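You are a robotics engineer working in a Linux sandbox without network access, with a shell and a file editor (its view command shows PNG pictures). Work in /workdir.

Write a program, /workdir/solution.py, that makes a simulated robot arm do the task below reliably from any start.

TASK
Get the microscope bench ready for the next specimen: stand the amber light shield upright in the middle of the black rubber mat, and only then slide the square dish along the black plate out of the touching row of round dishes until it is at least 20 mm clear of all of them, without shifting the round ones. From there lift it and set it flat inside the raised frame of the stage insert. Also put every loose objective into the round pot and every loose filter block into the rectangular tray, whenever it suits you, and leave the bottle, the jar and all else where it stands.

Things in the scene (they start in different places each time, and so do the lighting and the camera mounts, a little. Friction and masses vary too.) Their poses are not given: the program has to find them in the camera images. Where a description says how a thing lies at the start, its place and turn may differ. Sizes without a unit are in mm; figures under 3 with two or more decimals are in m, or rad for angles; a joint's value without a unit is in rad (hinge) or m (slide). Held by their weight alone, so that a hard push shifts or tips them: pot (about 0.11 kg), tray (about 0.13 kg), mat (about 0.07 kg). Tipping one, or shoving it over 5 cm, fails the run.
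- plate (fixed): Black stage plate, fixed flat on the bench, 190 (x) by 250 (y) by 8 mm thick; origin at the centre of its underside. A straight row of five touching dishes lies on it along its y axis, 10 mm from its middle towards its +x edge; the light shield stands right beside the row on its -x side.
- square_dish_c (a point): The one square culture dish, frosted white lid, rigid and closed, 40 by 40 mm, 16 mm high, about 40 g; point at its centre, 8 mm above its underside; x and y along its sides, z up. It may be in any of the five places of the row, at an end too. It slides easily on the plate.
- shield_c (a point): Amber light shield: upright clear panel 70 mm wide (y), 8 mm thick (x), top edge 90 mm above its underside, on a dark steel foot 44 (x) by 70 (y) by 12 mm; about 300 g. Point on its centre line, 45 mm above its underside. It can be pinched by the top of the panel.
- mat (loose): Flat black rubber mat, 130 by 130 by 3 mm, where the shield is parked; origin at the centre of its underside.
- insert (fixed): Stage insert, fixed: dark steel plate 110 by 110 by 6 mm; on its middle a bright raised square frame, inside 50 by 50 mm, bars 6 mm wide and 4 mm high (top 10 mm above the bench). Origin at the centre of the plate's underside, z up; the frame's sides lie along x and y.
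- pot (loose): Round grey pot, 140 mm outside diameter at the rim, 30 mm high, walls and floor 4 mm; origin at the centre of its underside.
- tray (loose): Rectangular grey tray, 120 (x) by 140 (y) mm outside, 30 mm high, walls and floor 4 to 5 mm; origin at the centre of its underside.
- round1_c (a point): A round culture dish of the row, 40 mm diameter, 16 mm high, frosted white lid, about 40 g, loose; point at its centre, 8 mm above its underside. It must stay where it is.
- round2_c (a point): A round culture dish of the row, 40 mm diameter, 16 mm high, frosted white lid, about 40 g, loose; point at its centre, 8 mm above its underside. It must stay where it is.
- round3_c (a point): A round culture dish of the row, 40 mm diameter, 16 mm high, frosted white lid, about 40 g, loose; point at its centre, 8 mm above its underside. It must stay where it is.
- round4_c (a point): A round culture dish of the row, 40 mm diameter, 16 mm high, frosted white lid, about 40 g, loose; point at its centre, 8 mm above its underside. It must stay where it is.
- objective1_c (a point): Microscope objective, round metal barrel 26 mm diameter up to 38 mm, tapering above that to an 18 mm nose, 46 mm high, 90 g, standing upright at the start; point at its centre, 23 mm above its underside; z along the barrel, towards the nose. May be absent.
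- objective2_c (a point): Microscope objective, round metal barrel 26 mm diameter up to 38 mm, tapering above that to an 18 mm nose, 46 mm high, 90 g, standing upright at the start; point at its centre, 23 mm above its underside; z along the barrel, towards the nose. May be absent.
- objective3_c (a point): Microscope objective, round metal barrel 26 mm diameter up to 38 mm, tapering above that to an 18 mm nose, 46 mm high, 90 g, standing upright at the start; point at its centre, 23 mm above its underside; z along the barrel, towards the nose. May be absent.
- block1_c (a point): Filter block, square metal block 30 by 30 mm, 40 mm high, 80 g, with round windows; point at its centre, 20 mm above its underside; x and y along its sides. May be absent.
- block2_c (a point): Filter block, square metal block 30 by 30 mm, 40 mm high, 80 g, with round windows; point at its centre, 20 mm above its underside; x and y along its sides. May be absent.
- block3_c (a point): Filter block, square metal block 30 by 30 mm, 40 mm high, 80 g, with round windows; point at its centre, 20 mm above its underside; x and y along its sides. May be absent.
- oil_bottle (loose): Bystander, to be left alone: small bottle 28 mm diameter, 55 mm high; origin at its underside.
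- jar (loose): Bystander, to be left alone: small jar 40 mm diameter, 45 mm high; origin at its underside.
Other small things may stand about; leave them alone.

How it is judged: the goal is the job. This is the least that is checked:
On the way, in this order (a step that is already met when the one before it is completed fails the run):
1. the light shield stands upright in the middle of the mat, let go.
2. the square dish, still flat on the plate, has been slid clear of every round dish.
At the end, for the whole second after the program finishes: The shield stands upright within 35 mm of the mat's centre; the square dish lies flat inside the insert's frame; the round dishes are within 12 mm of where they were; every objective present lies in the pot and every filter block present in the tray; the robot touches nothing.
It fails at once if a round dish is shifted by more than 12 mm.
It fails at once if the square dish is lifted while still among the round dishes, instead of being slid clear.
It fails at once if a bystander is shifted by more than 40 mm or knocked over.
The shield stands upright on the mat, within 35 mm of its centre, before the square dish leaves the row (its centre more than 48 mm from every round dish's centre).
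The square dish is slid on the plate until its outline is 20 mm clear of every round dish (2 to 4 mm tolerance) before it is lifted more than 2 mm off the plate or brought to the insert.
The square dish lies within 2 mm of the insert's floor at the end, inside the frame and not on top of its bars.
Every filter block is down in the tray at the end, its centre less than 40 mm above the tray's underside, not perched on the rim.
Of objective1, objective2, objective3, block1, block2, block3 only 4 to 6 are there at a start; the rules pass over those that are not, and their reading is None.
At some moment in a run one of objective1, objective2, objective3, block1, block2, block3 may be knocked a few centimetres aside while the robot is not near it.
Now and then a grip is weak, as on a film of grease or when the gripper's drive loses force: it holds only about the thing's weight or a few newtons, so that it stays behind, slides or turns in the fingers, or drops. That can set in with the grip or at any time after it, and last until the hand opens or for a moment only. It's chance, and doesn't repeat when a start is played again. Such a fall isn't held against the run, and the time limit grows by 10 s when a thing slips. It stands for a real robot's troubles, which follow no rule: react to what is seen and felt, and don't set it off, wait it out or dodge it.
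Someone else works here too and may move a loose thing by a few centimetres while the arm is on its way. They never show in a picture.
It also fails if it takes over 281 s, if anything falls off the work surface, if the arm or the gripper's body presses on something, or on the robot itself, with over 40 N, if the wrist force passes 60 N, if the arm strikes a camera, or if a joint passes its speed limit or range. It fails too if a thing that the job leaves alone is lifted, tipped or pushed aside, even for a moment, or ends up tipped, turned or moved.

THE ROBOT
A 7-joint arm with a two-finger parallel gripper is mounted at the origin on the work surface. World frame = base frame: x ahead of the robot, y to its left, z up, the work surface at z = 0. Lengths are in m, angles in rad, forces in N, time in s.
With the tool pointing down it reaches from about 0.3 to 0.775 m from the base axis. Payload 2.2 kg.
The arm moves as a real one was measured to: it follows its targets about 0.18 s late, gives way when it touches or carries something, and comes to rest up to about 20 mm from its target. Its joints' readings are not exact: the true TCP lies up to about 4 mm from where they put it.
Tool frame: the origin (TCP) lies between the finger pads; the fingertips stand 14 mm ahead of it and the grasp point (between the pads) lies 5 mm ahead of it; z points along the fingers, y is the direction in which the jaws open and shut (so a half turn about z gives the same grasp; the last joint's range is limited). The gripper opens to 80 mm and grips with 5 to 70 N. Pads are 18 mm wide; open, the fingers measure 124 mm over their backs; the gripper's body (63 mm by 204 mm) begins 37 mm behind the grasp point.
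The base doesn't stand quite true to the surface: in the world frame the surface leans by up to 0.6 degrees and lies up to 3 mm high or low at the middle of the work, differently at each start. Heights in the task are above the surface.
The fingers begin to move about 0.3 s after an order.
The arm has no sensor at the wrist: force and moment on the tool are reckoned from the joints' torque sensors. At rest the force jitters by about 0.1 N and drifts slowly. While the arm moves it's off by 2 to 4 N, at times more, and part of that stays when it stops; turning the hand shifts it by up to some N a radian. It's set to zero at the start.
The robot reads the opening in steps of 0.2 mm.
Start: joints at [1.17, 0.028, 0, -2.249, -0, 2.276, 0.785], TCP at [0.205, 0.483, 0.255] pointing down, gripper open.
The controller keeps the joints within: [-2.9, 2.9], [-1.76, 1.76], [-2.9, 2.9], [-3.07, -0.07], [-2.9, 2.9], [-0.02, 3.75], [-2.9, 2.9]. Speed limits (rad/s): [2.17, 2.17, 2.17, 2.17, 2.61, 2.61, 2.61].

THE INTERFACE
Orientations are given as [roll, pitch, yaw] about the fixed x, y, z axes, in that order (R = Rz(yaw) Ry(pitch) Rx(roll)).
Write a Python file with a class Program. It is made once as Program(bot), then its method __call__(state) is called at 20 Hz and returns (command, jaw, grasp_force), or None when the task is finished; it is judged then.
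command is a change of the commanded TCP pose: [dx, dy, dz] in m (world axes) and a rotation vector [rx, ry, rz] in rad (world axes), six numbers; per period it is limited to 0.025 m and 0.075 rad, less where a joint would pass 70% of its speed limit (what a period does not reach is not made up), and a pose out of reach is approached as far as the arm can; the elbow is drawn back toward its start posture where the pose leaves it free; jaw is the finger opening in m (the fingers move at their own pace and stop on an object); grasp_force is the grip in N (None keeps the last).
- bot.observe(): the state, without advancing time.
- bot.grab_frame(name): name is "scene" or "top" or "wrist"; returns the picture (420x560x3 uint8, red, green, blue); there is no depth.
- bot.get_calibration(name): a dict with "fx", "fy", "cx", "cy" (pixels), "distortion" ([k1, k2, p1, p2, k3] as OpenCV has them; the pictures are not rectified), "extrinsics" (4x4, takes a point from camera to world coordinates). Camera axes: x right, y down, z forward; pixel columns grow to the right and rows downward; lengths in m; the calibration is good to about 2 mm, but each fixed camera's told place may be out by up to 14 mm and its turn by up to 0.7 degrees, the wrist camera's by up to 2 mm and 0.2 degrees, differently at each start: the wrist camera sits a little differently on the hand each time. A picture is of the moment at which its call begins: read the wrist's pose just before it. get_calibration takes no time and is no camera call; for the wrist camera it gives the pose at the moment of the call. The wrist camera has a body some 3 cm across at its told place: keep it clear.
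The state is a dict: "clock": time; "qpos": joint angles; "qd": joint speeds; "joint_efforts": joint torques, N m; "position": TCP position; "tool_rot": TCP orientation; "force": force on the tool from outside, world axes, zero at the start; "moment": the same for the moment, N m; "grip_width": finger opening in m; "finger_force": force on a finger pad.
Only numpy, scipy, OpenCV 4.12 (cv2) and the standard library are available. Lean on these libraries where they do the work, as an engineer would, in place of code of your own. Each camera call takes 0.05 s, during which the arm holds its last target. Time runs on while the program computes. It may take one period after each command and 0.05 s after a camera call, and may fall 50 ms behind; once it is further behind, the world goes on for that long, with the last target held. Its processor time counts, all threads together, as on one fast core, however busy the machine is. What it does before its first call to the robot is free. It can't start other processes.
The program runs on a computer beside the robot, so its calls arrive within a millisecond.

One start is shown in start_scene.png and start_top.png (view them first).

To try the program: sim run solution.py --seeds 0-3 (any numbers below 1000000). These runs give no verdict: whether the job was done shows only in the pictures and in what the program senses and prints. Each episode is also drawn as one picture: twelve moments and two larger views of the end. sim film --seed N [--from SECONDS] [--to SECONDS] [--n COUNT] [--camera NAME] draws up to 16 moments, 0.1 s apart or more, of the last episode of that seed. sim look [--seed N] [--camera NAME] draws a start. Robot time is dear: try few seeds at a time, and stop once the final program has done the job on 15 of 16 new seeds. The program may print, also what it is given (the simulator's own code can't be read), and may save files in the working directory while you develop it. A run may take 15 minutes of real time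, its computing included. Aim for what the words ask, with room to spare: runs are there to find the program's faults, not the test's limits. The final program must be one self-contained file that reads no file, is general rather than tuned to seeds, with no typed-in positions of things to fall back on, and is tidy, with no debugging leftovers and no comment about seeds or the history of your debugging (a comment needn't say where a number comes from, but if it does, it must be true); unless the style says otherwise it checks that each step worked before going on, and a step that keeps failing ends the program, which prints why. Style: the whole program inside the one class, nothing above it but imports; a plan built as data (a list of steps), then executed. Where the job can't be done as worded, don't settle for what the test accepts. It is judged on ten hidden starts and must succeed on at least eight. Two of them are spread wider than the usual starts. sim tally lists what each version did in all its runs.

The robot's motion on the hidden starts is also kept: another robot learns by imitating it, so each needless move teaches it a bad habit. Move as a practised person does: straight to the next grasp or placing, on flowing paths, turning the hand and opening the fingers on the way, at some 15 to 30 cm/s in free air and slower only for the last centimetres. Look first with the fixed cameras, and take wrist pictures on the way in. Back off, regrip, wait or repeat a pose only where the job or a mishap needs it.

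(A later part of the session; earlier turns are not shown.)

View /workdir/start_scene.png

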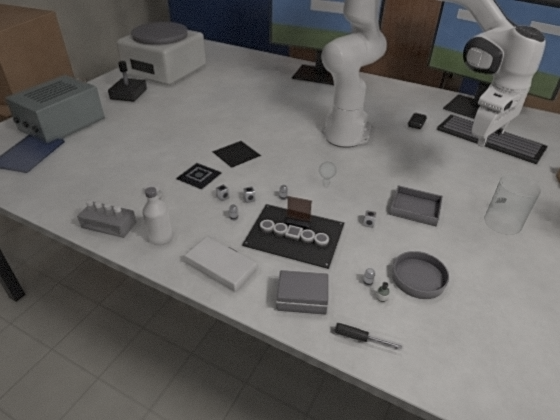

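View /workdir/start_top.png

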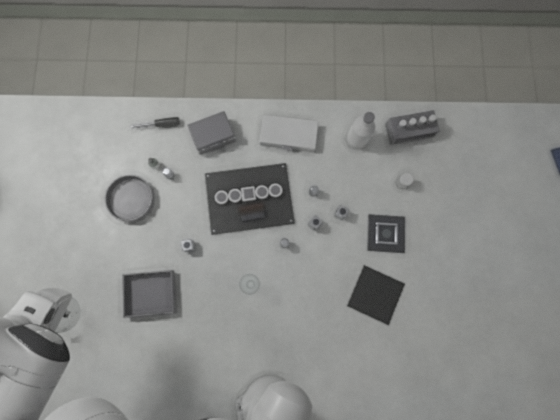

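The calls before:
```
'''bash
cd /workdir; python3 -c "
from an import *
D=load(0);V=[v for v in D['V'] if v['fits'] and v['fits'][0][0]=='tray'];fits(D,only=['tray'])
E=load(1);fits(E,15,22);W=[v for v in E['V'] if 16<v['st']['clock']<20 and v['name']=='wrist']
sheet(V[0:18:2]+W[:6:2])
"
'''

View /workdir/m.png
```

```text
44.37 z110 tray 0.62 [512.3 457.    5.7  16.4] view 0.70 0.06 [  0.    0.  -31.1  90. ]
44.67 z105 tray 0.40 [517.5 461.8   5.1  16.5] view 0.74 0.06 [  0.    0.  -31.1  90. ]
44.97 z80 tray 0.46 [515.1 471.    6.5  16.8] view 0.60 0.06 [  0.    0.  -31.1  90. ]
45.27 z60 tray 0.57 [515.5 476.    6.1  16.2] view 0.60 0.06 [  0.    0.  -31.1  90. ]
45.57 z62 tray 0.44 [517.1 472.3   6.4  16.2] view 0.60 0.06 [  0.    0.  -31.1  90. ]
45.87 z68 tray 0.75 [508.8 474.2   6.6  16.1] view 0.70 0.06 [  0.    0.  -31.1  90. ]
46.17 z60 tray 0.74 [508.6 474.5   6.5  16. ] view 0.50 0.06 [  0.    0.  -31.1  90. ]
46.47 z63 tray 0.71 [508.6 474.4   6.7  16. ] view 0.50 0.06 [  0.    0.  -31.1  90. ]
52.72 z128 tray 0.57 [523.4 461.2   3.6  15.3] view 0.60 0.06 [  0.   0. -32.   0.]
53.02 z131 tray 0.41 [520.  462.    4.1  15.4] view 0.90 0.06 [  0.   0. -32.   0.]
53.32 z112 tray 0.43 [518.8 465.1   3.9  16.1] view 0.75 0.06 [  0.   0. -32.   0.]
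53.62 z116 tray 0.41 [521.  468.3   2.6  15.1] view 0.75 0.06 [  0.   0. -32.   0.]
53.92 z115 tray 0.47 [515.1 475.4   4.7  17. ] view 0.74 0.06 [  0.   0. -32.   0.]
54.22 z101 tray 0.76 [505.8 481.5   5.6  16.2] view 0.60 0.06 [  0.   0. -32.   0.]
54.52 z94 tray 0.81 [511.6 460.5   5.9  16.2] view 0.50 0.06 [  0.   0. -32.   0.]
54.82 z105 tray 0.89 [509.  468.3   6.2  16.2] view 0.70 0.06 [  0.   0. -32.   0.]
55.12 z106 tray 0.85 [509.1 469.4   6.   16.3] view 0.60 0.06 [  0.   0. -32.   0.]
55.42 z109 tray 0.87 [508.9 469.3   6.1  16.3] view 0.60 0.06 [  0.   0. -32.   0.]
55.72 z100 tray 0.87 [509.7 466.3   5.9  16.3] view 0.60 0.06 [  0.   0. -32.   0.]
61.47 z132 tray 0.80 [512.1 461.1   5.9  16.3] view 0.60 0.06 [  0.    0.  -31.5 -90. ]
61.77 z132 tray 0.95 [508.8 469.    6.7  16. ] view 0.80 0.06 [  0.    0.  -31.5 -90. ]
62.07 z131 tray 0.89 [507.8 469.1   6.8  15.8] view 0.60 0.06 [  0.    0.  -31.5 -90. ]
62.37 z118 tray 0.82 [507.  469.3   6.8  15.7] view 0.40 0.06 [  0.    0.  -31.5 -90. ]
15.73 z116 pot 0.35 [545.8 427.6   1.2   0. ] view 0.55 0.06 [  0.    0.  -31.1 -90. ]
16.03 z110 pot 0.42 [544.  429.9  -0.8   0. ] view 0.72 0.06 [  0.    0.  -31.1 -90. ]
16.33 z108 pot 0.42 [544.  434.6   0.1   0. ] view 0.59 0.06 [  0.    0.  -31.1 -90. ]
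16.63 z92 pot 0.39 [542.4 434.1  -1.7   0. ] view 0.52 0.06 [  0.    0.  -31.1 -90. ]
16.93 z81 pot 0.34 [542.8 438.4  -0.5   0. ] view 0.52 0.06 [  0.    0.  -31.1 -90. ]
17.23 z84 pot 0.35 [541.4 435.9  -0.8   0. ] view 0.52 0.06 [  0.    0.  -31.1 -90. ]
17.53 z87 pot 0.35 [542.8 435.2  -1.5   0. ] view 0.52 0.06 [  0.    0.  -31.1 -90. ]
17.83 z86 pot 0.33 [542.9 435.   -2.    0. ] view 0.52 0.06 [  0.    0.  -31.1 -90. ]
18.13 z84 pot 0.36 [542.6 435.1  -1.2   0. ] view 0.55 0.06 [  0.    0.  -31.1 -90. ]
18.43 z82 pot 0.33 [542.6 436.   -0.6   0. ] view 0.48 0.06 [  0.    0.  -31.1 -90. ]
18.73 z83 pot 0.32 [542.8 436.   -1.5   0. ] view 0.53 0.06 [  0.    0.  -31.1 -90. ]
19.03 z82 pot 0.33 [543.4 436.2  -1.7   0. ] view 0.55 0.06 [  0.    0.  -31.1 -90. ]
19.33 z82 pot 0.29 [542.7 435.7  -0.9   0. ] view 0.55 0.06 [  0.    0.  -31.1 -90. ]
19.63 z82 pot 0.33 [542.5 435.8  -0.7   0. ] view 0.55 0.06 [  0.    0.  -31.1 -90. ]
19.93 z82 pot 0.30 [542.7 436.1  -0.9   0. ] view 0.55 0.06 [  0.    0.  -31.1 -90. ]
20.23 z83 pot 0.33 [543.2 436.   -1.9   0. ] view 0.55 0.06 [  0.    0.  -31.1 -90. ]
20.53 z84 pot 0.32 [542.9 434.7  -1.5   0. ] view 0.52 0.06 [  0.    0.  -31.1 -90. ]
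20.83 z84 pot 0.40 [544.2 436.4  -2.1   0. ] view 0.52 0.06 [  0.    0.  -31.1 -90. ]
21.13 z84 pot 0.33 [543.2 436.2  -1.4   0. ] view 0.52 0.06 [  0.    0.  -31.1 -90. ]
21.43 z84 pot 0.33 [543.7 436.4  -1.    0. ] view 0.52 0.06 [  0.    0.  -31.1 -90. ]
21.73 z84 pot 0.38 [544.3 436.4  -2.4   0. ] view 0.52 0.06 [  0.    0.  -31.1 -90. ]
```

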